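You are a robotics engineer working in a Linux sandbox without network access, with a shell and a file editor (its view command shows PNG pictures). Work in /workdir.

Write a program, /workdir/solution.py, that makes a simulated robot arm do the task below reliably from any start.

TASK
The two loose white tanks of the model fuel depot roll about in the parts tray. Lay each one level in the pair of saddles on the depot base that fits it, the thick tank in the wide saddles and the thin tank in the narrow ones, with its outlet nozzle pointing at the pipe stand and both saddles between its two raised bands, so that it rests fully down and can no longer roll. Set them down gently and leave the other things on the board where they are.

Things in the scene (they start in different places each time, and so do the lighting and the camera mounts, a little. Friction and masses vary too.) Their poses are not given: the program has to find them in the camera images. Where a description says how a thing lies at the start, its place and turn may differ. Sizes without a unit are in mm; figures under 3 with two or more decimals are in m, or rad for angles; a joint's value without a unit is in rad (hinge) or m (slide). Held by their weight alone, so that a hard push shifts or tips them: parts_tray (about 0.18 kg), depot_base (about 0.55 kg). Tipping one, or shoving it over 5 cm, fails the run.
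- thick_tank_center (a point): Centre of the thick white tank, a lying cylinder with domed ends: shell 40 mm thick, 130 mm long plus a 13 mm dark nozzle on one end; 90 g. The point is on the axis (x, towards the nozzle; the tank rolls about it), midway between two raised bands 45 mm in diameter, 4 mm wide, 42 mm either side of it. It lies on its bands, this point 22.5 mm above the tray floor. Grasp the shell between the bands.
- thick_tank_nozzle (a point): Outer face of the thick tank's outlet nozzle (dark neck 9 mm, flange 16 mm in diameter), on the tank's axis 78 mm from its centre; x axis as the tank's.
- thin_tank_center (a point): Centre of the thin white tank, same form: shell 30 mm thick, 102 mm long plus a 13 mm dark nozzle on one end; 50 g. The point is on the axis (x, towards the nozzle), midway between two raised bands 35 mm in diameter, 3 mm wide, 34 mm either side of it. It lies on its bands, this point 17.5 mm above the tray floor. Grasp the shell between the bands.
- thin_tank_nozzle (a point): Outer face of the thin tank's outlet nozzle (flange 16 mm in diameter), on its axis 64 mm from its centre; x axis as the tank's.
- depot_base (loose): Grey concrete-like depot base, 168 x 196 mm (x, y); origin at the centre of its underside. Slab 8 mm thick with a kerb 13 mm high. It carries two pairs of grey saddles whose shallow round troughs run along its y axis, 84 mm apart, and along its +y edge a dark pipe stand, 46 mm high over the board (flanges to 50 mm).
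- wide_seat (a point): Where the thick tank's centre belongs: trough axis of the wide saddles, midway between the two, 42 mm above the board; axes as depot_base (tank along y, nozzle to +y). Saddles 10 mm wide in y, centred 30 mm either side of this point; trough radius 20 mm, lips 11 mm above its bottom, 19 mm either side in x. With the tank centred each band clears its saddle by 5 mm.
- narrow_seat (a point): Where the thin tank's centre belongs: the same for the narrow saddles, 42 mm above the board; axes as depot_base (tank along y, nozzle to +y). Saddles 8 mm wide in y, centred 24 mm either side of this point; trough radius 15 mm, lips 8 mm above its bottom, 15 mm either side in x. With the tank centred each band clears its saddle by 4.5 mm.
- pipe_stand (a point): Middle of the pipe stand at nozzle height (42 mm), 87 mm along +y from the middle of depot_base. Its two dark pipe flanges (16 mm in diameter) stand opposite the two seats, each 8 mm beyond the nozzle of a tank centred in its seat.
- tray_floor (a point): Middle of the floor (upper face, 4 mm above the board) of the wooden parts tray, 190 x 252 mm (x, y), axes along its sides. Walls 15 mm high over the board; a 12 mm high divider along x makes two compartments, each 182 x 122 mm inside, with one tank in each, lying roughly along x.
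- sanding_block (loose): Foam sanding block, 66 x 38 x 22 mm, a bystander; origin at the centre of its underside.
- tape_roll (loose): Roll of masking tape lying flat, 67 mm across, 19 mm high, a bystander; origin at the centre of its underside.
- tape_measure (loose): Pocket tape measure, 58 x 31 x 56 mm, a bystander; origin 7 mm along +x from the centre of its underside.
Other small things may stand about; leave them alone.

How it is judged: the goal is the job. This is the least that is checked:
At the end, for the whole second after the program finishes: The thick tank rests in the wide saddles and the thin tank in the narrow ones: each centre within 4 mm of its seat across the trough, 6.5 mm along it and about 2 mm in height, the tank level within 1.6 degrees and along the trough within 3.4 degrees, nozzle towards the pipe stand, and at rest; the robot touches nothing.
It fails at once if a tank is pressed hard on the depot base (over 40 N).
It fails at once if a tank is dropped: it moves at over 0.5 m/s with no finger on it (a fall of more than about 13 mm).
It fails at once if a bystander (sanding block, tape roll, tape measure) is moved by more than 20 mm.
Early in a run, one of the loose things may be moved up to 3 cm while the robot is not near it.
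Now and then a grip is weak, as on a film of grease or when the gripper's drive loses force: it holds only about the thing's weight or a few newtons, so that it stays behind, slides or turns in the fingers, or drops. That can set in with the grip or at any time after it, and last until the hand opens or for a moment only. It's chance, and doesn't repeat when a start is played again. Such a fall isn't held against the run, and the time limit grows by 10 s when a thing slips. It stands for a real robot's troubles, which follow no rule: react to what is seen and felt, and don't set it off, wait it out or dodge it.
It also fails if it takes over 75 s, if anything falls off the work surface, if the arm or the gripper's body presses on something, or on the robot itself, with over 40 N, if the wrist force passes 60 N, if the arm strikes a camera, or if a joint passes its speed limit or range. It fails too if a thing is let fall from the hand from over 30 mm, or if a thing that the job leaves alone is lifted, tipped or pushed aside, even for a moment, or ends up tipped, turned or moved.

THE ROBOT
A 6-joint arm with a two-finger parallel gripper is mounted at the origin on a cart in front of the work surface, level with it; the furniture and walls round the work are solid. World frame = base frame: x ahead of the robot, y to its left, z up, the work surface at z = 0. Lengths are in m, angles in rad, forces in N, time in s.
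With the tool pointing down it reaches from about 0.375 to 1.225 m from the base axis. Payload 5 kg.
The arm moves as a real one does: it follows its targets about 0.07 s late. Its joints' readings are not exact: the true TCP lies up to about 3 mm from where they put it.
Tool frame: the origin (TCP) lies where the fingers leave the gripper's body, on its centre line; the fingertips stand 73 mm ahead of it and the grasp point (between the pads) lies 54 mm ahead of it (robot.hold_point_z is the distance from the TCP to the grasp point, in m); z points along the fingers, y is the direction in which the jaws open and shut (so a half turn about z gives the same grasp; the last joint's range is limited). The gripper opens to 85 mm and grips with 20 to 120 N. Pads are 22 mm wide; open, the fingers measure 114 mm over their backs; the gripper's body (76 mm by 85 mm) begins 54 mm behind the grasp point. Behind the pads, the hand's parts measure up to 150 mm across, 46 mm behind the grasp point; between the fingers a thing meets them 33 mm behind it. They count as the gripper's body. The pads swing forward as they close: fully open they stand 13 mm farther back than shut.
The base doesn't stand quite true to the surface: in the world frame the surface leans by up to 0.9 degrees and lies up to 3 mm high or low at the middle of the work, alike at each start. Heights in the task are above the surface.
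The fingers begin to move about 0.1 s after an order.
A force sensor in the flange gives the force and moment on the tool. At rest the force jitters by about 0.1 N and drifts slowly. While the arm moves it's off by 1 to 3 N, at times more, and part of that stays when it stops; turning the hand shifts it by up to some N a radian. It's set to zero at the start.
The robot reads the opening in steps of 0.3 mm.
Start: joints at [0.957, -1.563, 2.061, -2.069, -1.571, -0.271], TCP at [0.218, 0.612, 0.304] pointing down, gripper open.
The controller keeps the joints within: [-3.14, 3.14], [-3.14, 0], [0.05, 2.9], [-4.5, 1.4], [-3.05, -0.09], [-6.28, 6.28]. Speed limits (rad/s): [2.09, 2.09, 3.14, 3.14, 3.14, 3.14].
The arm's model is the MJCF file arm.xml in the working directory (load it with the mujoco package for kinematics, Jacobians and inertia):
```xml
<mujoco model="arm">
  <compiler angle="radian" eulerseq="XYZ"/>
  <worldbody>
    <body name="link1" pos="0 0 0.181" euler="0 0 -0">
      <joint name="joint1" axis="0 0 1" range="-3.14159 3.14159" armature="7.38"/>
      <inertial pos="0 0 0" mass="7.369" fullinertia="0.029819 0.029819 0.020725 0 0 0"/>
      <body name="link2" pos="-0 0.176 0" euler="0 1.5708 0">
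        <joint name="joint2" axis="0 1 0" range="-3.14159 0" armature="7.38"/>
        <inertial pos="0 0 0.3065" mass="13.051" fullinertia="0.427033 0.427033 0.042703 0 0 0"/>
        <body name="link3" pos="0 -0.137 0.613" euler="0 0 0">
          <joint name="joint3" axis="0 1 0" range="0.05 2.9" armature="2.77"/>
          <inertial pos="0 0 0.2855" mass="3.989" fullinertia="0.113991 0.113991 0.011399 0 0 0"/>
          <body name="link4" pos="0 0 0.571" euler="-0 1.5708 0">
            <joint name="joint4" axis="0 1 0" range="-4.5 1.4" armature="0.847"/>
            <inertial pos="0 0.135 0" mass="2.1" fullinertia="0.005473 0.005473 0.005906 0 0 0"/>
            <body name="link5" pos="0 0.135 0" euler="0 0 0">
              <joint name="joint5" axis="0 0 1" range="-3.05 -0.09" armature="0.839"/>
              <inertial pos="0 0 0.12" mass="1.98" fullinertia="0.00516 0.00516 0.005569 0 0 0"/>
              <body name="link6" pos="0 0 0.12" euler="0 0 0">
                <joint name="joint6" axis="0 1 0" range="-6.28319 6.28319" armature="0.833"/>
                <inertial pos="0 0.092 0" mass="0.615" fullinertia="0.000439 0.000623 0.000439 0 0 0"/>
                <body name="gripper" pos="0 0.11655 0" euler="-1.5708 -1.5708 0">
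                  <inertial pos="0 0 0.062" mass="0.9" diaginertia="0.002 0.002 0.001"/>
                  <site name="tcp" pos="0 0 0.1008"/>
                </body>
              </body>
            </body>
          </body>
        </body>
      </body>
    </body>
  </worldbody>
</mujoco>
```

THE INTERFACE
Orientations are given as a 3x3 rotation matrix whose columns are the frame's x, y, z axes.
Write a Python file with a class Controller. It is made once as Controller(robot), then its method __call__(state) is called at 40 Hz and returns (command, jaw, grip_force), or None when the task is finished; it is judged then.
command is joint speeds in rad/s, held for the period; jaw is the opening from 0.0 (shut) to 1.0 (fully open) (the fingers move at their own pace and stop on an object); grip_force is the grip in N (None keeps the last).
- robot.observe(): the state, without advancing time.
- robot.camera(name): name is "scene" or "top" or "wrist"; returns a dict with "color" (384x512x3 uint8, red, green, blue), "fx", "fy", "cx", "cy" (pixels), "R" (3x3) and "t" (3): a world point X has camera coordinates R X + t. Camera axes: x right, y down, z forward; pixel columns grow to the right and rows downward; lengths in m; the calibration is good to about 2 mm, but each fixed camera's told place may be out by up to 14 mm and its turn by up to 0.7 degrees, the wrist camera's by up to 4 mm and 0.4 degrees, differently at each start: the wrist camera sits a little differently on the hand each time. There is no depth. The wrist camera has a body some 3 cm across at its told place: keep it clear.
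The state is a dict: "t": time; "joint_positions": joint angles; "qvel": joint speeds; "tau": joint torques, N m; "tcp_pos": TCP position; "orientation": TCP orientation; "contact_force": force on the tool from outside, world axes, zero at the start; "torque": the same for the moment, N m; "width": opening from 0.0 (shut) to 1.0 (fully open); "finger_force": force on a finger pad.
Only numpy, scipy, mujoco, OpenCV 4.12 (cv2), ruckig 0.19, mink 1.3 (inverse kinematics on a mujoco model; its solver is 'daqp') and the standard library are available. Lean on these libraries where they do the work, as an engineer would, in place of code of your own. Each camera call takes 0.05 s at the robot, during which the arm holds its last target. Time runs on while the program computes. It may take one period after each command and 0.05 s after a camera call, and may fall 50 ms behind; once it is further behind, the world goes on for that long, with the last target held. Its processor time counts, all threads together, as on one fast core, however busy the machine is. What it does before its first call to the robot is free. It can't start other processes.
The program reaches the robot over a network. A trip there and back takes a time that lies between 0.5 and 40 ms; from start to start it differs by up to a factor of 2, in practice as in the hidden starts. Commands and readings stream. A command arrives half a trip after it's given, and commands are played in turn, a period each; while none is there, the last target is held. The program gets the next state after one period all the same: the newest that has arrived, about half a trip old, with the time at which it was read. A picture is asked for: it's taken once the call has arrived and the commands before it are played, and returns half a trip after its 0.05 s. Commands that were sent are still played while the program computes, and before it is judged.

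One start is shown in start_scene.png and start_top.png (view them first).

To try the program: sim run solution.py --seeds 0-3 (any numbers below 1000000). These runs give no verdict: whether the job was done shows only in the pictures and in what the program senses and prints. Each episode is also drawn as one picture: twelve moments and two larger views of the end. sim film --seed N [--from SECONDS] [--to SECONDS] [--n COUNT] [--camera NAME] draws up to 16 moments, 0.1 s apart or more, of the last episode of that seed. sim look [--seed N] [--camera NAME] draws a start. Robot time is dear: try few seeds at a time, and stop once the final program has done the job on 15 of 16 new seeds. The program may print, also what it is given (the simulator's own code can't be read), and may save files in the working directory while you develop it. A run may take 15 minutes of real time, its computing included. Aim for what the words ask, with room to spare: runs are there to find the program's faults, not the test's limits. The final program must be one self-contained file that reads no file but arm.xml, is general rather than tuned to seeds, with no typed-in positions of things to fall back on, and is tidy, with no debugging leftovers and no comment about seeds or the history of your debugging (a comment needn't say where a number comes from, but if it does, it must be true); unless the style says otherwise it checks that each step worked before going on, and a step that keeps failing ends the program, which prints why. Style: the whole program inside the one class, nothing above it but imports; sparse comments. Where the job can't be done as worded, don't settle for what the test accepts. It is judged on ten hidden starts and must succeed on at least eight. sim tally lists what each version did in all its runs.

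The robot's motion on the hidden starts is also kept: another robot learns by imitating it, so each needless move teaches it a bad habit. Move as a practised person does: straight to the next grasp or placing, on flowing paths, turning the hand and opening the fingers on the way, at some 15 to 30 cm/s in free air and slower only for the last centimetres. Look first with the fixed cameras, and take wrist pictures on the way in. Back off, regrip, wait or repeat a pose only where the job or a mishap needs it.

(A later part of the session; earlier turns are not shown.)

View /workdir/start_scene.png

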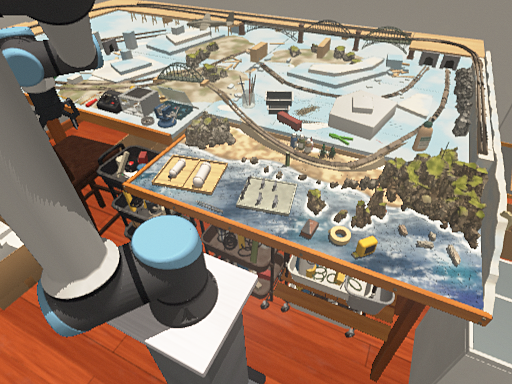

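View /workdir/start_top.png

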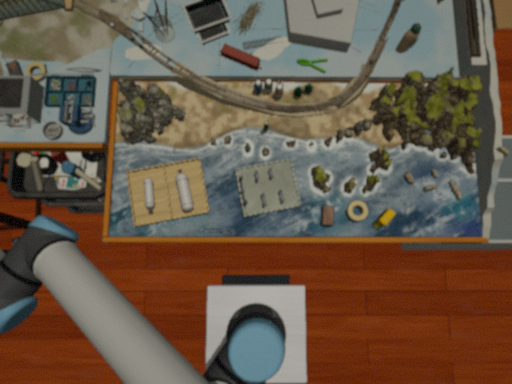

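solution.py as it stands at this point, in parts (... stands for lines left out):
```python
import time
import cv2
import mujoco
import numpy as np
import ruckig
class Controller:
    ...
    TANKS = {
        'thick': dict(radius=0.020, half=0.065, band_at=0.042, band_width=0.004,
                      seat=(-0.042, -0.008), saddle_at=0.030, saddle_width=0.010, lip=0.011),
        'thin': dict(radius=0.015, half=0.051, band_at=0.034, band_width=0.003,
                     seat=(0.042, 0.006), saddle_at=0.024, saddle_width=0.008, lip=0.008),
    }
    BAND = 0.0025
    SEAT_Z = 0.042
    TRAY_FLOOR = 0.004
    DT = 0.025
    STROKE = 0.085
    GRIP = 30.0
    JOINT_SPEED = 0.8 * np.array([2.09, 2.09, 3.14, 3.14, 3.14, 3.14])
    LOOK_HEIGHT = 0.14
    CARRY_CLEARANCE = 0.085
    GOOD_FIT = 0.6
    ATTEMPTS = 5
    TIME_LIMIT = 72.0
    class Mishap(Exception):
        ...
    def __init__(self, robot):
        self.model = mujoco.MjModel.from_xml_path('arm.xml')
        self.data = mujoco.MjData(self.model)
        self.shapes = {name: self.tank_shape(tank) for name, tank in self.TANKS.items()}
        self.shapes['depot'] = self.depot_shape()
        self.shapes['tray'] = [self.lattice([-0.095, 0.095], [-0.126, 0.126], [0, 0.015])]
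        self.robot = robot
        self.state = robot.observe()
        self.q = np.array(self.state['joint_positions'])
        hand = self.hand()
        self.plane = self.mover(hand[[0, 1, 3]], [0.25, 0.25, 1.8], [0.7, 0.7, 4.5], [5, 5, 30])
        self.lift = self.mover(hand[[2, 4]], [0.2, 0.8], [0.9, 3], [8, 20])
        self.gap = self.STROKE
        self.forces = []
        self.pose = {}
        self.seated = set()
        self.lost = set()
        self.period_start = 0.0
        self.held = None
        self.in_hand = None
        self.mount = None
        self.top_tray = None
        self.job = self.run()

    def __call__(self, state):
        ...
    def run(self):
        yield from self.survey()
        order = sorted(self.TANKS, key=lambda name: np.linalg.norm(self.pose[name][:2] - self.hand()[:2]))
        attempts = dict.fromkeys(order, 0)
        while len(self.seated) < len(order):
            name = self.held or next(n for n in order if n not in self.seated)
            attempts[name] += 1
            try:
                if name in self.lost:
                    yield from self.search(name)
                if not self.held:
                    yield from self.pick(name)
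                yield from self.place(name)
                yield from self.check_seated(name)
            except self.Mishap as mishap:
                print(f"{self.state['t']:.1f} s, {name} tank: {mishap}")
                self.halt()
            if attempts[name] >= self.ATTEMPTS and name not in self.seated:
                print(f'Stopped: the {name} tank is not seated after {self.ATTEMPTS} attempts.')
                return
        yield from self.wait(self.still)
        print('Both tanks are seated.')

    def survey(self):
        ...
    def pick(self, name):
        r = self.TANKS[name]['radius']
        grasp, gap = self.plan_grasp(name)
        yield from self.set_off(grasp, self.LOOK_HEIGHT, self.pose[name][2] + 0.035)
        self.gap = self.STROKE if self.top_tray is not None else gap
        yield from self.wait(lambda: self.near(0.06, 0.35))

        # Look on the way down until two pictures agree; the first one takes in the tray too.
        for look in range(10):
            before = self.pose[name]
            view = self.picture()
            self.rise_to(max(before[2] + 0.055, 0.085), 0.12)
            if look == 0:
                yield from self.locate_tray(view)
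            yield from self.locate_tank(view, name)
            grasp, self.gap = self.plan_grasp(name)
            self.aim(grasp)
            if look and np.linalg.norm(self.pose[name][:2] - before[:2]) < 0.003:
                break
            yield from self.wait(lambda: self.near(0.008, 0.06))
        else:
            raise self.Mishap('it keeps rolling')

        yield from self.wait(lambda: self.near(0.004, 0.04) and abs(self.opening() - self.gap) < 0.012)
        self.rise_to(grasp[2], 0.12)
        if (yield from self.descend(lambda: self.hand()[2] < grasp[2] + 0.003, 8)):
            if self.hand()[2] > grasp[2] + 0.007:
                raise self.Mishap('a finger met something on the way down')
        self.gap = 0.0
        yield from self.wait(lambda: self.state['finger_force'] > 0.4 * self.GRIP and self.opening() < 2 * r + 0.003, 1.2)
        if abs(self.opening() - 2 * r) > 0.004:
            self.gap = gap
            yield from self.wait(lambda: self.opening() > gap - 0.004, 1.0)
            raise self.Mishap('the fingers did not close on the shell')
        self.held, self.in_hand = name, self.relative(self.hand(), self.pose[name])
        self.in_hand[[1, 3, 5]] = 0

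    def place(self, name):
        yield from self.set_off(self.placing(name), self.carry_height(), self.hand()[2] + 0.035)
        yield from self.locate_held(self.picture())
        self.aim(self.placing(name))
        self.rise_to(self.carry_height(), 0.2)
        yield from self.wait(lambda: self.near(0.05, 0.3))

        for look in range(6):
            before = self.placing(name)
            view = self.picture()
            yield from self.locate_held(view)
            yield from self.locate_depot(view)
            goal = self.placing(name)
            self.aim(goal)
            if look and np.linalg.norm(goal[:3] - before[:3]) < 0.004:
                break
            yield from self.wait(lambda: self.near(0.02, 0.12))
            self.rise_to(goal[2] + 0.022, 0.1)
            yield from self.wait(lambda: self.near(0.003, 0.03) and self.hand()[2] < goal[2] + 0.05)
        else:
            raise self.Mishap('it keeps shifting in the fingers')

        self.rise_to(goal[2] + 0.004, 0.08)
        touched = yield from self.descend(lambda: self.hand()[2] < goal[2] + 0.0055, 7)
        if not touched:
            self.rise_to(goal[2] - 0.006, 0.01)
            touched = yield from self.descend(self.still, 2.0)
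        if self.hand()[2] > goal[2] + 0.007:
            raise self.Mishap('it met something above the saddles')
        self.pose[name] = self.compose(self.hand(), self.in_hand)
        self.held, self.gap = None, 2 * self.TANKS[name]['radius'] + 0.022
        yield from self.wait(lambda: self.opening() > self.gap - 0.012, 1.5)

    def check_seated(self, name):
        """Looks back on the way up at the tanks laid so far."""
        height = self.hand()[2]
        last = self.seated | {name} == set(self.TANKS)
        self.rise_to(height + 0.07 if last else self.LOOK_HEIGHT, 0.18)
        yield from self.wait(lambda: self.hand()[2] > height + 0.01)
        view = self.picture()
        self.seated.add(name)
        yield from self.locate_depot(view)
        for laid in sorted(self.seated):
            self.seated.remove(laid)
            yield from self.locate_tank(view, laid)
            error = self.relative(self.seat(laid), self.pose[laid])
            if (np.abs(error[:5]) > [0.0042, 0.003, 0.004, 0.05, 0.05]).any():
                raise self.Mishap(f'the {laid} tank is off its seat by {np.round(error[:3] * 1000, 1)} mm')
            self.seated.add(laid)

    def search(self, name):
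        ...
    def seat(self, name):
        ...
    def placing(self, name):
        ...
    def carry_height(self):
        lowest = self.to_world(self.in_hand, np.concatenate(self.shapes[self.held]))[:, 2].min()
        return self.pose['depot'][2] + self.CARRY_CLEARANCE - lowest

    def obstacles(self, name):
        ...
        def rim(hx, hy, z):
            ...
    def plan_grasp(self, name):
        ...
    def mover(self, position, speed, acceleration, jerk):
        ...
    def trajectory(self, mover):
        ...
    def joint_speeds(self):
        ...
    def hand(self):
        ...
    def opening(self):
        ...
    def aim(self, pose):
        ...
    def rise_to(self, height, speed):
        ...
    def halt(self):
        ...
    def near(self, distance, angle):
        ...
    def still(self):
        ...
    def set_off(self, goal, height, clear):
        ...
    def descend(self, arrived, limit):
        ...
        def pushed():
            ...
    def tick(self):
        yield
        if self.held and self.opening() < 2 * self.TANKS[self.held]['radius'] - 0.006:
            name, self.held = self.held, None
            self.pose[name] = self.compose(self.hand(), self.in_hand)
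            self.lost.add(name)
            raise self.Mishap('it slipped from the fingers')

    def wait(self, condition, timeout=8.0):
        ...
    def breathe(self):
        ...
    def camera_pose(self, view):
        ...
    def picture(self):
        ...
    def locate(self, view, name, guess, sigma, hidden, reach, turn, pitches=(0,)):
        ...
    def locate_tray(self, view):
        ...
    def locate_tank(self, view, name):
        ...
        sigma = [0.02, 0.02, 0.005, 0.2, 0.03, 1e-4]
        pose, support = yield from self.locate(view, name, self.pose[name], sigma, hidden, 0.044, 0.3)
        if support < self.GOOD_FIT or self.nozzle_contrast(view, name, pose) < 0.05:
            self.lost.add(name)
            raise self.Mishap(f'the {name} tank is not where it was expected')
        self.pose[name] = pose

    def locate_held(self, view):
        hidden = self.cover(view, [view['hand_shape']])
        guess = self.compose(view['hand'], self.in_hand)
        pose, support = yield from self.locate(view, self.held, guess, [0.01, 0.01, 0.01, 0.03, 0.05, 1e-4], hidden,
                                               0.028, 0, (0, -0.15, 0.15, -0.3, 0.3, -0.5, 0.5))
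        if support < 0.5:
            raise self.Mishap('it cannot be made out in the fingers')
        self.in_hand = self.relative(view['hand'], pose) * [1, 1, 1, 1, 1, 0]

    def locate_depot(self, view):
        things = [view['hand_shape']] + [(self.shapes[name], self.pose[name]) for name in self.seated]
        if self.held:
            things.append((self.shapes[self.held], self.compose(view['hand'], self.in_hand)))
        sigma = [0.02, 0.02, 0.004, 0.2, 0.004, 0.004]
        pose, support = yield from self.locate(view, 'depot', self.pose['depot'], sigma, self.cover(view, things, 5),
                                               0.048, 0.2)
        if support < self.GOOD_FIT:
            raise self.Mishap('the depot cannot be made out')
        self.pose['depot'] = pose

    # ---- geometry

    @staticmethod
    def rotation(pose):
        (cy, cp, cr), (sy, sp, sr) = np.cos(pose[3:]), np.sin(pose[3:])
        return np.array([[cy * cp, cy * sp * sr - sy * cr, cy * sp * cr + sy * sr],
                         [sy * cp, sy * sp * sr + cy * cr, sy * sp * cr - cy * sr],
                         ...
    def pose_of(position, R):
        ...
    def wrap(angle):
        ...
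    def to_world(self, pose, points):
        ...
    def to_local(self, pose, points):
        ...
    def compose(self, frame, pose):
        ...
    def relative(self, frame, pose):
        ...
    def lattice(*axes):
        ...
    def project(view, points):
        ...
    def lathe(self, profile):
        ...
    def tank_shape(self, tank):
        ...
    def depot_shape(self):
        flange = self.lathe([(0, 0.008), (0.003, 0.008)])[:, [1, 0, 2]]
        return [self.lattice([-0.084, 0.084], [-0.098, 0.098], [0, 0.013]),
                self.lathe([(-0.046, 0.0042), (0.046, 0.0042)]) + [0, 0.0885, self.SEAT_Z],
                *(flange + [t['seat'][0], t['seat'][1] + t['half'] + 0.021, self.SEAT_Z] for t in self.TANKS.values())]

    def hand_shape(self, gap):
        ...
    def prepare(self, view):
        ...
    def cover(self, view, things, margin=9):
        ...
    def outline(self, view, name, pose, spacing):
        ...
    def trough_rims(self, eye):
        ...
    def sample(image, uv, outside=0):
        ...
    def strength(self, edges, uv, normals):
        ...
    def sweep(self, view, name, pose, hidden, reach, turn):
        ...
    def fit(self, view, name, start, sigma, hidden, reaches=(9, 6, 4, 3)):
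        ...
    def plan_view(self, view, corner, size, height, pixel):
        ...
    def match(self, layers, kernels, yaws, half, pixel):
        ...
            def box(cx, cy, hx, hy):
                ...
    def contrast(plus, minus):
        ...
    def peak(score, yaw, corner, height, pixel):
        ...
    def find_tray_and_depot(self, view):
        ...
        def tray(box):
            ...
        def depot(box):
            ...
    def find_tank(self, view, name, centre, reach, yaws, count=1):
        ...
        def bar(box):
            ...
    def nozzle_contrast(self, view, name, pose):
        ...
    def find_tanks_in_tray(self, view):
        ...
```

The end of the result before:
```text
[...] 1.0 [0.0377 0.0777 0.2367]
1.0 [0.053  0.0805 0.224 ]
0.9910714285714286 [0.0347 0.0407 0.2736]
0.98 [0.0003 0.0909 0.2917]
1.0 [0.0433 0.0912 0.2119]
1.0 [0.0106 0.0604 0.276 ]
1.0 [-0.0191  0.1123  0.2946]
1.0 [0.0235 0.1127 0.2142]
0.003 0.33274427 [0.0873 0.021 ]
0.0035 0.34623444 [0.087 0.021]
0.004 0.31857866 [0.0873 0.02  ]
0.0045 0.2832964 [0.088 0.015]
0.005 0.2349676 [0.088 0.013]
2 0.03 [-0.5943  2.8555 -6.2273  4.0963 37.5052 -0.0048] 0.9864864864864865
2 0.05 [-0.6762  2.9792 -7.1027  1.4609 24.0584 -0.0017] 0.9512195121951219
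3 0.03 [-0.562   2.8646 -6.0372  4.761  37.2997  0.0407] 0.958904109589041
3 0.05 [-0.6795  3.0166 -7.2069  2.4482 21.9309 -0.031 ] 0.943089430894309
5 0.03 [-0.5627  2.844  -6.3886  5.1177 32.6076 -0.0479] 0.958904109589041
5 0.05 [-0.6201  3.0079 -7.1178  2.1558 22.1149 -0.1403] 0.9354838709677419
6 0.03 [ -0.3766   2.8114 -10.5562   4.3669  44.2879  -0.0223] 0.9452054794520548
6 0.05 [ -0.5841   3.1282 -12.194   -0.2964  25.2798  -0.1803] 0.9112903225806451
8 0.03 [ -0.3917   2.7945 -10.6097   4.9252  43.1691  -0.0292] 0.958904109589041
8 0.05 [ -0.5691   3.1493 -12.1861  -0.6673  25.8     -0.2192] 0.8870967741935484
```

```bash
cd /workdir; python - <<'E'
s=open('solution.py').read()
def rep(a,b):
    global s
    assert s.count(a)==1,(a,s.count(a)); s=s.replace(a,b)
rep("self.lathe([(-0.046, 0.0042), (0.046, 0.0042)]) + [0, 0.0885, self.SEAT_Z]","self.lathe([(-0.038, 0.0035), (0.038, 0.0035)]) + [0, 0.087, 0.021]")
a=s.index("    def locate_held"); b=s.index("    def locate_depot")
s=s[:a]+'''    def locate_held(self, view):
        self.loosened = False
        hidden = self.cover(view, [(self.hand_shape(self.opening() + 0.016), view['hand'])], 2)
        guess = self.compose(view['hand'], self.in_hand)
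        pose, support = yield from self.locate(view, self.held, guess, [0.01, 0.01, 0.01, 0.03, 0.1, 1e-4], hidden,
                                               0.028, 0, (0, -0.15, 0.15, -0.3, 0.3, -0.5, 0.5))
        if support < 0.5:
            raise self.Mishap('it cannot be made out in the fingers')
        self.in_hand = self.relative(view['hand'], pose) * [1, 1, 1, 1, 1, 0]
        # From straight above, a tilt this small cannot be told from none.
        if abs(self.in_hand[4]) < 0.06:
            level = self.compose(view['hand'], self.in_hand * [1, 1, 1, 1, 0, 0])
            pose, _ = self.fit(view, self.held, level, [0.01, 0.01, 0.01, 0.03, 1e-4, 1e-4], hidden, (5, 3))
            self.in_hand = self.relative(view['hand'], pose) * [1, 1, 1, 1, 0, 0]

'''+s[b:]
a=s.index("        sigma = [0.02, 0.02, 0.004, 0.2, 0.004, 0.004]"); b=s.index("    # ---- geometry")
s=s[:a]+'''        hidden, sigma = self.cover(view, things, 5), [0.02, 0.02, 0.004, 0.2, 0.004, 0.004]
        pose, support = yield from self.locate(view, 'depot', self.pose['depot'], sigma, hidden, 0.048, 0.2)
        if support < 0.75 and not self.seated:
            turned = yield from self.locate(view, 'depot', pose + [0, 0, 0, np.pi, 0, 0], sigma, hidden, 0.024, 0.05)
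            pose, support = max((pose, support), turned, key=lambda result: result[1])
        if support > self.GOOD_FIT:
            self.pose['depot'] = pose
        return support > self.GOOD_FIT

'''+s[b:]
rep("""            yield from self.locate_depot(view)
            goal =""","""            if not (yield from self.locate_depot(view)):
                self.headroom += 0.04
                raise self.Mishap('the depot cannot be made out')
            goal =""")
rep("self.CARRY_CLEARANCE - lowest","self.CARRY_CLEARANCE + self.headroom - lowest")
rep("""        self.held = None
        self.in_hand""","""        self.headroom = 0.0
        self.loosened = False
        self.held = None
        self.in_hand""")
rep("yield from self.wait(lambda: self.near(0.05, 0.3))","yield from self.wait(lambda: self.near(0.05, 0.3) and self.hand()[2] > self.carry_height() - 0.02)")
rep("""        yield
        if self.held and self.opening()""","""        yield
        self.loosened |= self.state['finger_force'] < 0.5 * self.GRIP
        if self.held and self.opening()""")
rep("""                    yield from self.search(name)
""","""                    yield from self.search(name)
                    if self.in_seat(name):
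                        self.seated.add(name)
                        continue
""")
rep("""            error = self.relative(self.seat(laid), self.pose[laid])
            if (np.abs(error[:5]) > [0.0042, 0.003, 0.004, 0.05, 0.05]).any():
                raise self.Mishap(f'the {laid} tank is off its seat by {np.round(error[:3] * 1000, 1)} mm')
            self.seated.add(laid)
""","""            if not self.in_seat(laid):
                raise self.Mishap(f'the {laid} tank is not down in its saddles')
            self.seated.add(laid)

    def in_seat(self, name):
        error = self.relative(self.seat(name), self.pose[name])
        return (np.abs(error[:5]) < [0.004, 0.003, 0.004, 0.05, 0.05]).all()
""")
rep("""        self.rise_to(goal[2] + 0.004, 0.08)
        touched = yield from self.descend(lambda: self.hand()[2] < goal[2] + 0.0055, 7)
""","""        self.rise_to(goal[2] + 0.003, 0.08)
        touched = yield from self.descend(lambda: self.hand()[2] < goal[2] + 0.0055, 7)
""")
rep("self.hand()[2] < grasp[2] + 0.003, 8","self.hand()[2] < grasp[2] + 0.005, 8")
rep("""        self.loosened |= self.state['finger_force'] < 0.5 * self.GRIP
""","")
rep("""        self.loosened = False
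        hidden =""","        hidden =")
rep("        self.loosened = False\n","")
open('solution.py','w').write(s)
E
python mkdbg.py; sim run dbg.py --seeds 1-2
```

```text
seed 1: ran (53.48 s, 1.53 s of it while the program computed)
  peaks (forces smoothed over 0.04 s; joint_speed as a share of its limit): {'wrist_N': 13.9, 'joint_speed': 0.58}
  printed:
    2.53-2.66 v0 z0.141 tray q=0.99 [484.2  74.2  -0.2 -52.9   0.   -0.4] 
    2.53-2.66 v0 z0.141 thin q=1.00 [476.2 147.2  21.9  90.6   1.5  -0. ] noz 0.61
    2.91-2.91 v1 z0.124 thin q=1.00 [475.6 147.   21.3  89.1  10.1  -0. ] noz 0.57
    4.42-4.42 v2 z0.053 thin* q=0.97 [-0.7  3.  -7.2  1.9 22.4 -0. ] noz 0.68
    5.54-5.54 v3 z0.110 thin* q=0.96 [-0.7  3.  -7.3  2.3 17.3 -0. ] noz 0.33
    5.54-5.72 v3 z0.110 depot q=0.83 [462.4 332.8  -0.9 208.6   0.9  -0.4] 
    6.27-6.27 v4 z0.097 thin* q=0.93 [-0.7  3.  -7.2  1.7 22.1 -0. ] noz 0.37
    6.27-6.27 v4 z0.097 depot q=0.86 [463.2 331.5  -0.9 207.8   1.1  -1. ] 
    7.44 descend touched=True lim=2.0 -0.4
    7.92-8.12 v5 z0.060 depot q=0.81 [463.3 331.7  -0.7 208.3   1.6  -1.7] 
    7.92-8.12 v5 z0.060 thin q=0.96 [-0.2 -0.2 -0.1  0.3 11.4 -1.6] noz 0.34
    9.49-9.49 v6 z0.140 tray q=1.00 [482.7  73.5  -0.4 -52.7   2.4  -0.2] 
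    9.49-9.49 v6 z0.140 thick q=0.99 [491.1   8.9  27.1 -78.8   1.7  -0. ] noz 0.44
    9.82-9.82 v7 z0.129 thick q=1.00 [491.    9.4  26.5 -80.4  12.4  -0. ] noz 0.63
    11.38-11.38 v8 z0.053 thick* q=0.99 [-0.5  2.9 -2.1  1.6 15.7 -0. ] noz 0.68
    12.72-12.72 v9 z0.109 thick* q=0.94 [-0.4  2.9 -2.2  2.5 15.  -0. ] noz 0.12
    12.72-12.72 v9 z0.109 depot q=1.00 [462.3 333.4  -0.9 207.3   1.6  -2.2] 
    13.28-13.28 v10 z0.091 thick* q=0.88 [-0.5  2.9 -0.9  1.4 30.2 -0. ] noz 0.34
    13.28-13.45 v10 z0.091 depot q=0.81 [463.3 332.4  -0.8 208.6   1.8  -2.7] 
    14.12 descend touched=True lim=2.0 1.8
    14.60-14.78 v11 z0.056 depot q=0.76 [463.4 332.6  -0.6 209.1   1.8  -3.4] 
    14.60-14.78 v11 z0.056 thick q=0.94 [-0.3 -0.1  0.5  0.9  5.  -1.6] noz 0.33
    14.60-14.88 v11 z0.056 thin q=0.57 [-0.2  4.4 11.8  9.3  4.6 -1.8] noz 0.20
    14.9 s, thick tank: the thin tank is not where it was expected
    15.65-15.78 v12 z0.160 thin q=0.49 [ 579.   223.8   33.8 1631.7  200.5    0. ] noz 0.26
    15.65-15.82 v12 z0.160 thin q=0.43 [ 575.2  233.5   46.1 1633.5  211.4    0. ] noz 0.27
    15.65-15.93 v12 z0.160 thin q=0.46 [ 366.3  426.    20.6  205.6 -363.8    0. ] noz 0.08
    15.65-16.05 v12 z0.160 thin q=0.45 [ 379.3  427.7   34.1  240.2 -217.6   -0. ] noz 0.14
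    15.65-16.18 v12 z0.160 thin q=0.43 [ 505.1  468.9   20.5  -42.7 -242.7    0. ] noz 0.11
    15.65-16.27 v12 z0.160 thin q=0.41 [ 494.3  451.8   47.6  209.  -359.3    0. ] noz 0.17
    15.65-16.40 v12 z0.160 thin q=0.54 [ 457.2  445.8    9.6 3356.8 -115.     0. ] noz 0.27
    15.65-16.52 v12 z0.160 thin q=0.49 [ 469.7  446.8   41.2 3367.  -254.9   -0. ] noz 0.31
    17.55-17.68 v13 z0.300 thin q=0.38 [ 735.2  519.7   35.2 2712.1 -261.6   -0. ] noz 0.00
    17.55-17.75 v13 z0.300 thin q=0.33 [ 685.2  514.5   73.  3082.7  295.5    0. ] noz 0.00
    17.55-17.85 v13 z0.300 thin q=0.35 [ 666.9  518.2   54.   -25.1 -182.3    0. ] noz 0.00
    17.55-17.95 v13 z0.300 thin q=0.38 [ 660.5  514.2   72.4  -13.  -128.7    0. ] noz 0.00
    17.55-18.02 v13 z0.300 thin q=0.34 [ 696.4  520.5   44.7  -52.1 -306.2    0. ] noz 0.00
    17.55-18.12 v13 z0.300 thin q=0.43 [ 671.1  512.7   81.   -55.4 -333.7    0. ] noz 0.00
    17.55-18.23 v13 z0.300 thin q=0.40 [ 765.3  510.2   24.9 5310.8  263.4   -0. ] noz 0.01
    17.55-18.30 v13 z0.300 thin q=0.42 [ 738.6  520.5   52.4 5321.1  158.7   -0. ] noz 0.00
    19.73-19.88 v14 z0.200 thin q=0.40 [ 438.3  629.3   21.4 3436.7 -250.6    0. ] noz 0.00
    19.73-19.98 v14 z0.200 thin q=0.46 [ 425.3  606.3   47.1 3530.9 -322.2   -0. ] noz 0.13
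    19.73-20.08 v14 z0.200 thin q=0.49 [ 255.5  407.2   26.7 1614.6  259.     0. ] noz 0.14
    19.73-20.18 v14 z0.200 thin q=0.50 [ 258.   420.1   49.7 1616.1  169.9   -0. ] noz 0.07
    19.73-20.28 v14 z0.200 thin q=0.47 [ 510.2  601.6   22.1 5161.   313.7    0. ] noz 0.06
    19.73-20.38 v14 z0.200 thin q=0.50 [ 491.4  588.9   47.7 5237.4  -13.4    0. ] noz 0.00
    19.73-20.48 v14 z0.200 thin q=0.48 [213.2 427.1  24.8 -84.4 355.5  -0. ] noz 0.03
    19.73-20.58 v14 z0.200 thin q=0.47 [233.9 434.3  48.1 -66.  275.3   0. ] noz 0.00
    21.11-21.26 v15 z0.200 thin q=0.45 [ 452.8  647.1   19.6 3353.6 -193.9   -0. ] noz 0.01
    21.11-21.38 v15 z0.200 thin q=0.45 [ 435.4  639.7   39.9 3344.4  -29.    -0. ] noz 0.01
    21.11-21.46 v15 z0.200 thin q=0.53 [ 276.   425.3   54.6 1557.9 -116.     0. ] noz 0.12
    21.11-21.56 v15 z0.200 thin q=0.60 [ 278.2  445.3   69.5 1578.1 -199.5    0. ] noz 0.06
    21.11-21.66 v15 z0.200 thin q=0.47 [ 511.   628.9   18.3 5165.5  319.9    0. ] noz 0.19
    21.11-21.78 v15 z0.200 thin q=0.47 [ 484.8  624.7   50.8 5247.6 -268.2   -0. ] noz 0.00
    21.11-21.86 v15 z0.200 thin q=0.46 [227.8 454.1  44.8  -4.4  59.3  -0. ] noz 0.01
    21.11-21.96 v15 z0.200 thin q=0.48 [228.1 456.4  52.1 -61.3 232.9   0. ] noz 0.01
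    23.68-23.83 v16 z0.200 thin q=0.42 [ 760.7  760.2   26.4 5320.8  -22.6   -0. ] noz 0.00
    23.68-23.93 v16 z0.200 thin q=0.38 [ 750.6  759.1   43.3 5157.4 -319.8    0. ] noz 0.00
    23.68-24.01 v16 z0.200 thin q=0.63 [422.7 540.5   6.  -81.5 234.1  -0. ] noz 0.00
    23.68-24.11 v16 z0.200 thin q=0.67 [422.2 555.3  40.9   0.8 -23.2  -0. ] noz 0.04
    23.68-24.21 v16 z0.200 thin q=0.37 [667.1 777.1  22.  177.3 248.9  -0. ] noz 0.27
    23.68-24.31 v16 z0.200 thin q=0.34 [ 667.4  775.1   31.5  238.9 -180.4    0. ] noz 0.00
    23.68-24.41 v16 z0.200 thin q=0.27 [ 722.5  782.1   27.6 3410.4 -216.8    0. ] noz 0.08
    23.68-24.51 v16 z0.200 thin q=0.29 [ 713.8  777.7   51.7 3437.2 -234.9   -0. ] noz 0.12
    24.5 s, thin tank: it cannot be found
    26.06-26.16 v17 z0.160 thin q=0.52 [ 579.3  224.1   36.5 1645.3  190.2   -0. ] noz 0.26
    26.06-26.23 v17 z0.160 thin q=0.53 [ 576.5  230.2   45.4 1636.3  238.8    0. ] noz 0.26
    26.06-26.36 v17 z0.160 thin q=0.56 [356.5 458.6  13.8 301.1 -48.3   0. ] noz 0.00
    26.06-26.48 v17 z0.160 thin q=0.45 [ 389.3  429.5   47.2  234.1 -178.4    0. ] noz 0.13
    26.06-26.61 v17 z0.160 thin q=0.44 [ 468.8  447.4   27.7 3350.3   82.7    0. ] noz 0.11
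    26.06-26.73 v17 z0.160 thin q=0.47 [ 469.3  446.9   39.4 3364.  -252.6    0. ] noz 0.31
    26.06-26.86 v17 z0.160 thin q=0.40 [502.8 468.6  21.9  42.9  93.8  -0. ] noz 0.12
    26.06-26.96 v17 z0.160 thin q=0.43 [ 494.6  451.9   47.9  204.  -378.2    0. ] noz 0.17
    27.98-28.17 v18 z0.300 thin q=0.32 [ 731.2  520.8   27.2 2710.2 -445.2    0. ] noz 0.00
    27.98-28.27 v18 z0.300 thin q=0.35 [ 686.6  514.5   72.9 3078.1  324.     0. ] noz 0.00
    27.98-28.37 v18 z0.300 thin q=0.34 [ 669.8  520.2   44.1  -20.3 -154.8    0. ] noz 0.00
    27.98-28.47 v18 z0.300 thin q=0.39 [659.  513.7  74.8   7.2 -17.5   0. ] noz 0.00
    27.98-28.57 v18 z0.300 thin q=0.25 [705.3 524.7  41.6 110.7  73.3   0. ] noz 0.00
    27.98-28.67 v18 z0.300 thin q=0.48 [ 674.2  511.6   86.   -69.  -388.5    0. ] noz 0.00
    27.98-28.77 v18 z0.300 thin q=0.37 [ 764.4  511.7   21.3 5161.9 -201.8    0. ] noz 0.00
    27.98-28.87 v18 z0.300 thin q=0.39 [ 738.4  520.4   53.  5320.2  161.9   -0. ] noz 0.00
    30.31-30.46 v19 z0.200 thin q=0.40 [ 430.1  622.7   36.1 3379.   255.7   -0. ] noz 0.01
    30.31-30.56 v19 z0.200 thin q=0.49 [ 425.2  606.2   47.2 3533.1 -320.5   -0. ] noz 0.12
    30.31-30.63 v19 z0.200 thin q=0.49 [ 253.7  390.9    9.3 1575.4  -56.7   -0. ] noz 0.16
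    30.31-30.73 v19 z0.200 thin q=0.47 [ 257.9  420.3   49.1 1615.4  191.1   -0. ] noz 0.10
    30.31-30.83 v19 z0.200 thin q=0.50 [ 499.4  612.7   12.2 5310.  -292.3    0. ] noz 0.00
    30.31-30.93 v19 z0.200 thin q=0.53 [ 490.5  588.8   51.  5223.6  -73.7    0. ] noz 0.00
    30.31-31.03 v19 z0.200 thin q=0.45 [212.5 426.7  23.6 -59.  288.3  -0. ] noz 0.03
    30.31-31.13 v19 z0.200 thin q=0.47 [234.6 432.3  41.1 -83.7 327.4  -0. ] noz 0.00
    33.10-33.25 v20 z0.200 thin q=0.67 [ 580.1  666.6    3.  4697.2  175.6    0. ] noz 0.24
    33.10-33.35 v20 z0.200 thin q=0.64 [ 580.7  667.2    7.4 4691.2  187.1    0. ] noz 0.24
    33.10-33.42 v20 z0.200 thin q=0.76 [ 773.6  747.3   24.5  -60.4 -261.8    0. ] noz 0.00
    33.10-33.50 v20 z0.200 thin q=0.79 [ 760.3  741.2   46.7  -57.8 -240.5    0. ] noz 0.00
    33.10-33.58 v20 z0.200 thin q=0.39 [ 816.5  720.7   24.1 5141.6  385.5   -0. ] noz 0.04
    33.10-33.67 v20 z0.200 thin q=0.32 [ 795.3  714.    43.8 5329.6  342.6    0. ] noz 0.03
    33.10-33.77 v20 z0.200 thin q=0.44 [ 656.5  721.5    8.7 3458.6 -333.8   -0. ] noz 0.00
    33.10-33.88 v20 z0.200 thin q=0.39 [ 672.3  696.5   34.4 3408.6 -270.8   -0. ] noz 0.21
    35.60-35.70 v21 z0.140 tray q=0.00 [482.7  73.5  -0.4 -52.7   2.4  -0.2] 
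    35.60-35.75 v21 z0.140 thin q=0.45 [ 603.2  641.6    2.1 4780.   175.3    0. ] noz 0.03
    35.8 s, thin tank: the thin tank is not where it was expected
    36.48-36.66 v22 z0.160 thin q=0.24 [ 672.9  535.1   20.3 2993.6 -246.8   -0. ] noz 0.00
    36.48-36.76 v22 z0.160 thin q=0.28 [ 666.6  540.6   50.1 2850.6 -195.4    0. ] noz 0.06
    36.48-36.86 v22 z0.160 thin q=0.40 [ 647.1  576.6   13.8 1519.2  232.     0. ] noz 0.00
    36.48-36.96 v22 z0.160 thin q=0.43 [ 633.1  573.7   66.  1591.5  -42.7   -0. ] noz 0.00
    36.48-37.06 v22 z0.160 thin q=0.38 [ 670.7  536.2   65.2  149.8 -333.    -0. ] noz 0.00
    36.48-37.16 v22 z0.160 thin q=0.39 [ 670.4  536.6   65.5  116.4 -364.6   -0. ] noz 0.00
    36.48-37.26 v22 z0.160 thin q=0.38 [ 729.2  553.1   23.  1242.2 -272.7    0. ] noz 0.06
    36.48-37.38 v22 z0.160 thin q=0.33 [ 707.3  564.6   40.9 1309.2  118.7    0. ] noz 0.01
    38.41-38.56 v23 z0.300 thin q=0.45 [ 820.8  507.1   32.7 1211.5  245.2    0. ] noz 0.20
    38.41-38.66 v23 z0.300 thin q=0.42 [ 800.1  517.5   48.7 1203.5   28.    -0. ] noz 0.16
    38.41-38.73 v23 z0.300 thin q=0.53 [ 806.3  536.4   21.9 3138.3  375.5   -0. ] noz 0.03
    38.41-38.83 v23 z0.300 thin q=0.62 [ 753.2  544.6  111.8 3202.   247.3   -0. ] noz 0.20
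    38.41-38.96 v23 z0.300 thin q=0.54 [ 758.4  487.7   25.2 3064.3 -265.    -0. ] noz 0.01
    38.41-39.06 v23 z0.300 thin q=0.50 [ 748.2  493.2   48.7 3131.3  -69.3   -0. ] noz 0.00
    38.41-39.16 v23 z0.300 thin q=0.51 [ 840.1  528.6   24.7 1193.7  290.9   -0. ] noz 0.26
    38.41-39.23 v23 z0.300 thin q=0.39 [800.5 535.4  50.  994.1 197.8  -0. ] noz 0.19
    40.08-40.18 v24 z0.175 tray q=0.00 [482.7  73.5  -0.4 -52.7   2.4  -0.2] 
    40.08-40.26 v24 z0.175 thin q=0.64 [ 749.3  537.   110.4 3206.1  247.9   -0. ] noz 0.18
    40.48-40.61 v25 z0.142 thin q=0.46 [ 767.9  534.9   99.7 3194.4  236.3   -0. ] noz 0.21
    40.6 s, thin tank: the thin tank is not where it was expected
    41.36-41.53 v26 z0.160 thin q=0.47 [ 648.4  396.3   29.7 1767.2 -269.8    0. ] noz 0.12
    41.36-41.66 v26 z0.160 thin q=0.39 [ 643.3  407.2   32.1 1761.7  283.5    0. ] noz 0.01
    41.36-41.78 v26 z0.160 thin q=0.47 [ 634.6  679.1   29.3 1600.1   91.5    0. ] noz 0.00
    41.36-41.91 v26 z0.160 thin q=0.51 [ 628.5  680.1   24.2 1540.7 -306.8    0. ] noz 0.00
    41.36-42.01 v26 z0.160 thin q=0.52 [669.7 508.7  15.7   6.1  10.8  -0. ] noz 0.33
    41.36-42.13 v26 z0.160 thin q=0.47 [677.1 515.5  53.7  -2.   68.   -0. ] noz 0.01
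    41.36-42.23 v26 z0.160 thin q=0.41 [ 633.2  550.6   15.1 4693.   144.5    0. ] noz 0.04
    41.36-42.33 v26 z0.160 thin q=0.40 [ 636.   545.7   29.  4753.6 -148.     0. ] noz 0.11
    43.36-43.51 v27 z0.300 thin q=0.47 [ 617.7  327.8   31.4 1477.8 -256.5    0. ] noz 0.12
    43.36-43.61 v27 z0.300 thin q=0.57 [ 616.4  319.3   41.  1425.2  151.2   -0. ] noz 0.03
    43.36-43.68 v27 z0.300 thin q=0.43 [ 673.   847.8   13.3 3452.5 -193.3   -0. ] noz 0.00
    43.36-43.78 v27 z0.300 thin q=0.34 [ 664.5  809.8   55.3 3305.9  237.4   -0. ] noz 0.00
    43.36-43.88 v27 z0.300 thin q=0.60 [ 636.1  780.1   35.5 4681.4  325.8   -0. ] noz 0.02
    43.36-43.98 v27 z0.300 thin q=0.52 [ 637.4  773.9   46.8 4695.   248.2   -0. ] noz 0.04
    43.36-44.03 v27 z0.300 thin q=0.00 [ 944.3  252.    25.1 1047.2    0.     0. ] noz 0.01
    43.36-44.08 v27 z0.300 thin q=0.00 [ 925.1  272.2   53.  1047.2    0.     0. ] noz 0.01
    45.51-45.69 v28 z0.200 thin q=0.50 [ 431.5  444.6   21.7 1617.8  260.3    0. ] noz 0.00
    45.51-45.82 v28 z0.200 thin q=0.46 [ 444.9  465.5   53.  1561.  -299.4    0. ] noz 0.00
    45.51-45.92 v28 z0.200 thin q=0.38 [ 517.2  460.9   37.3 1598.6  -23.8    0. ] noz 0.00
    45.51-46.02 v28 z0.200 thin q=0.43 [ 515.1  453.    54.3 1713.9 -217.7   -0. ] noz 0.08
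    45.51-46.12 v28 z0.200 thin q=0.59 [ 469.5  434.4   36.6 6378.   193.8    0. ] noz 0.02
    45.51-46.24 v28 z0.200 thin q=0.63 [ 472.2  439.7   44.6 6261.9  374.9   -0. ] noz 0.03
    45.51-46.32 v28 z0.200 thin q=0.49 [ 555.3  444.1   25.7 1456.  -270.    -0. ] noz 0.10
    45.51-46.42 v28 z0.200 thin q=0.46 [ 551.   451.3   40.  1472.9 -325.1    0. ] noz 0.11
    47.48-47.63 v29 z0.200 thin q=0.40 [ 562.   338.5   26.9 6249.9   87.    -0. ] noz 0.01
    47.48-47.73 v29 z0.200 thin q=0.34 [ 564.5  369.3   42.8 6116.1  219.1   -0. ] noz 0.01
    47.48-47.86 v29 z0.200 thin q=0.66 [ 534.7  376.3   15.7 1846.8  288.3    0. ] noz 0.00
    47.48-47.96 v29 z0.200 thin q=0.73 [ 538.   388.8   44.5 1835.5  275.4   -0. ] noz 0.00
    47.48-48.06 v29 z0.200 thin q=0.48 [ 636.8  735.1   23.5 4731.2   74.7   -0. ] noz 0.47
    47.48-48.16 v29 z0.200 thin q=0.45 [ 634.4  733.9   39.8 4768.3  345.4    0. ] noz 0.48
    47.48-48.26 v29 z0.200 thin q=0.44 [ 540.8  365.    31.6 2363.   251.2   -0. ] noz 0.00
    47.48-48.36 v29 z0.200 thin q=0.47 [ 545.9  367.2   43.  2230.7   -6.1    0. ] noz 0.00
    50.63-50.76 v30 z0.200 thin q=0.61 [ 315.9  306.1   27.9 1567.8   32.3   -0. ] noz 0.20
    50.63-50.78 v30 z0.200 thin q=0.80 [ 304.   323.6   48.6 1575.5   11.9   -0. ] noz 0.01
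    50.63-50.88 v30 z0.200 thin q=0.47 [ 140.5  380.6   31.1 1613.3 -278.2   -0. ] noz 0.00
    50.63-50.98 v30 z0.200 thin q=0.54 [ 140.7  385.1   61.2 1581.5  219.4   -0. ] noz 0.04
    50.63-51.06 v30 z0.200 thin q=0.52 [ 389.6  468.9   25.1 2907.   208.    -0. ] noz 0.32
    50.63-51.13 v30 z0.200 thin q=0.67 [ 372.6  475.2   43.5 3047.5  -92.7   -0. ] noz 0.39
    50.63-51.23 v30 z0.200 thin q=0.24 [127.7 333.8  17.9 957.6 -38.8   0. ] noz 0.01
    50.63-51.33 v30 z0.200 thin q=0.34 [127.3 334.8  44.3 729.5 -19.1   0. ] noz 0.05
    52.03-52.13 v31 z0.145 tray q=0.00 [482.7  73.5  -0.4 -52.7   2.4  -0.2] 
    52.03-52.18 v31 z0.145 thin q=0.53 [ 363.2  506.8   43.  3173.8  -90.7   -0. ] noz 0.01
    52.2 s, thin tank: the thin tank is not where it was expected
    Stopped: the thin tank is not seated after 5 attempts.
    key 1641
seed 2: ran (15.65 s, 0.56 s of it while the program computed)
  peaks (forces smoothed over 0.04 s; joint_speed as a share of its limit): {'wrist_N': 18.25, 'joint_speed': 0.51}
  printed:
    2.03-2.16 v0 z0.141 tray q=0.95 [473.9 225.4  -1.6  32.2  -0.2  -0.8] 
    2.03-2.16 v0 z0.141 thick q=0.93 [477.2 284.   25.1  38.4   5.7   0. ] noz 0.85
    2.63-2.63 v1 z0.099 thick q=1.00 [475.2 285.7  24.6  43.5  12.7  -0. ] noz 0.66
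    4.19-4.19 v2 z0.052 thick* q=0.99 [-0.3 -0.4 -1.6  0.3 14.9 -0. ] noz 0.98
    5.64-5.64 v3 z0.108 thick* q=0.94 [-0.3 -0.3 -1.8  0.   8.4 -0. ] noz 0.39
    5.64-5.79 v3 z0.108 depot q=0.89 [ 498.3  -32.4   -0.7 -118.    -0.2   -1.9] 
    6.32-6.32 v4 z0.075 thick* q=0.95 [-0.3 -0.4 -1.6  0.3 13.1 -0. ] noz 0.82
    6.32-6.32 v4 z0.075 depot q=0.85 [ 498.3  -31.2   -1.2 -121.7    0.    -3.3] 
    7.19 descend touched=True lim=2.0 0.7
    7.67-7.84 v5 z0.055 depot q=0.83 [ 498.3  -31.4   -0.3 -121.1    0.4   -4. ] 
    7.67-7.84 v5 z0.055 thick q=0.96 [-0.  -0.2  0.6  1.8  2.3 -0.3] noz 0.88
    8.87-8.87 v6 z0.140 tray q=1.00 [475.8 227.5  -1.9  40.4  -0.2  -0.3] 
    8.87-8.87 v6 z0.140 thin q=1.00 [ 489.6  161.3   20.  3172.3    5.7    0. ] noz 0.78
    9.22-9.22 v7 z0.125 thin q=1.00 [ 490.1  162.    19.4 3168.7    9.8    0. ] noz 0.86
    10.75-10.75 v8 z0.051 thin* q=0.99 [ 0.9 -0.3 -6.4  0.7 22.1  0. ] noz 0.65
    11.88-11.88 v9 z0.109 thin* q=0.97 [ 0.9 -0.3 -6.8 -0.8  8.4  0. ] noz 0.35
    11.88-11.88 v9 z0.109 depot q=0.90 [ 500.   -32.4   -1.6 -127.5    0.2   -5. ] 
    12.38-12.38 v10 z0.096 thin* q=0.94 [ 0.9 -0.3 -6.9 -1.1  7.7 -0. ] noz 0.83
    12.38-12.53 v10 z0.096 depot q=0.84 [ 498.8  -32.1   -1.9 -121.3   -0.2   -4.6] 
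    13.40 descend touched=True lim=2.0 0.1
    13.88-14.05 v11 z0.059 depot q=0.81 [ 498.6  -31.9   -0.4 -120.9   -0.1   -4.5] 
    13.88-14.05 v11 z0.059 thick q=0.97 [ 0.1 -0.6  0.7 10.2 18.9  0.2] noz 0.56
    13.88-14.05 v11 z0.059 thin q=0.88 [-0.2 -0.3 -0.2  1.1 14.2  0.2] noz 0.86
    Both tanks are seated.
    key 13598
seed 1 drawn, picture: /workdir/pics/film_7_1.png
seed 2 drawn, picture: /workdir/pics/film_7_2.png
2 run
```

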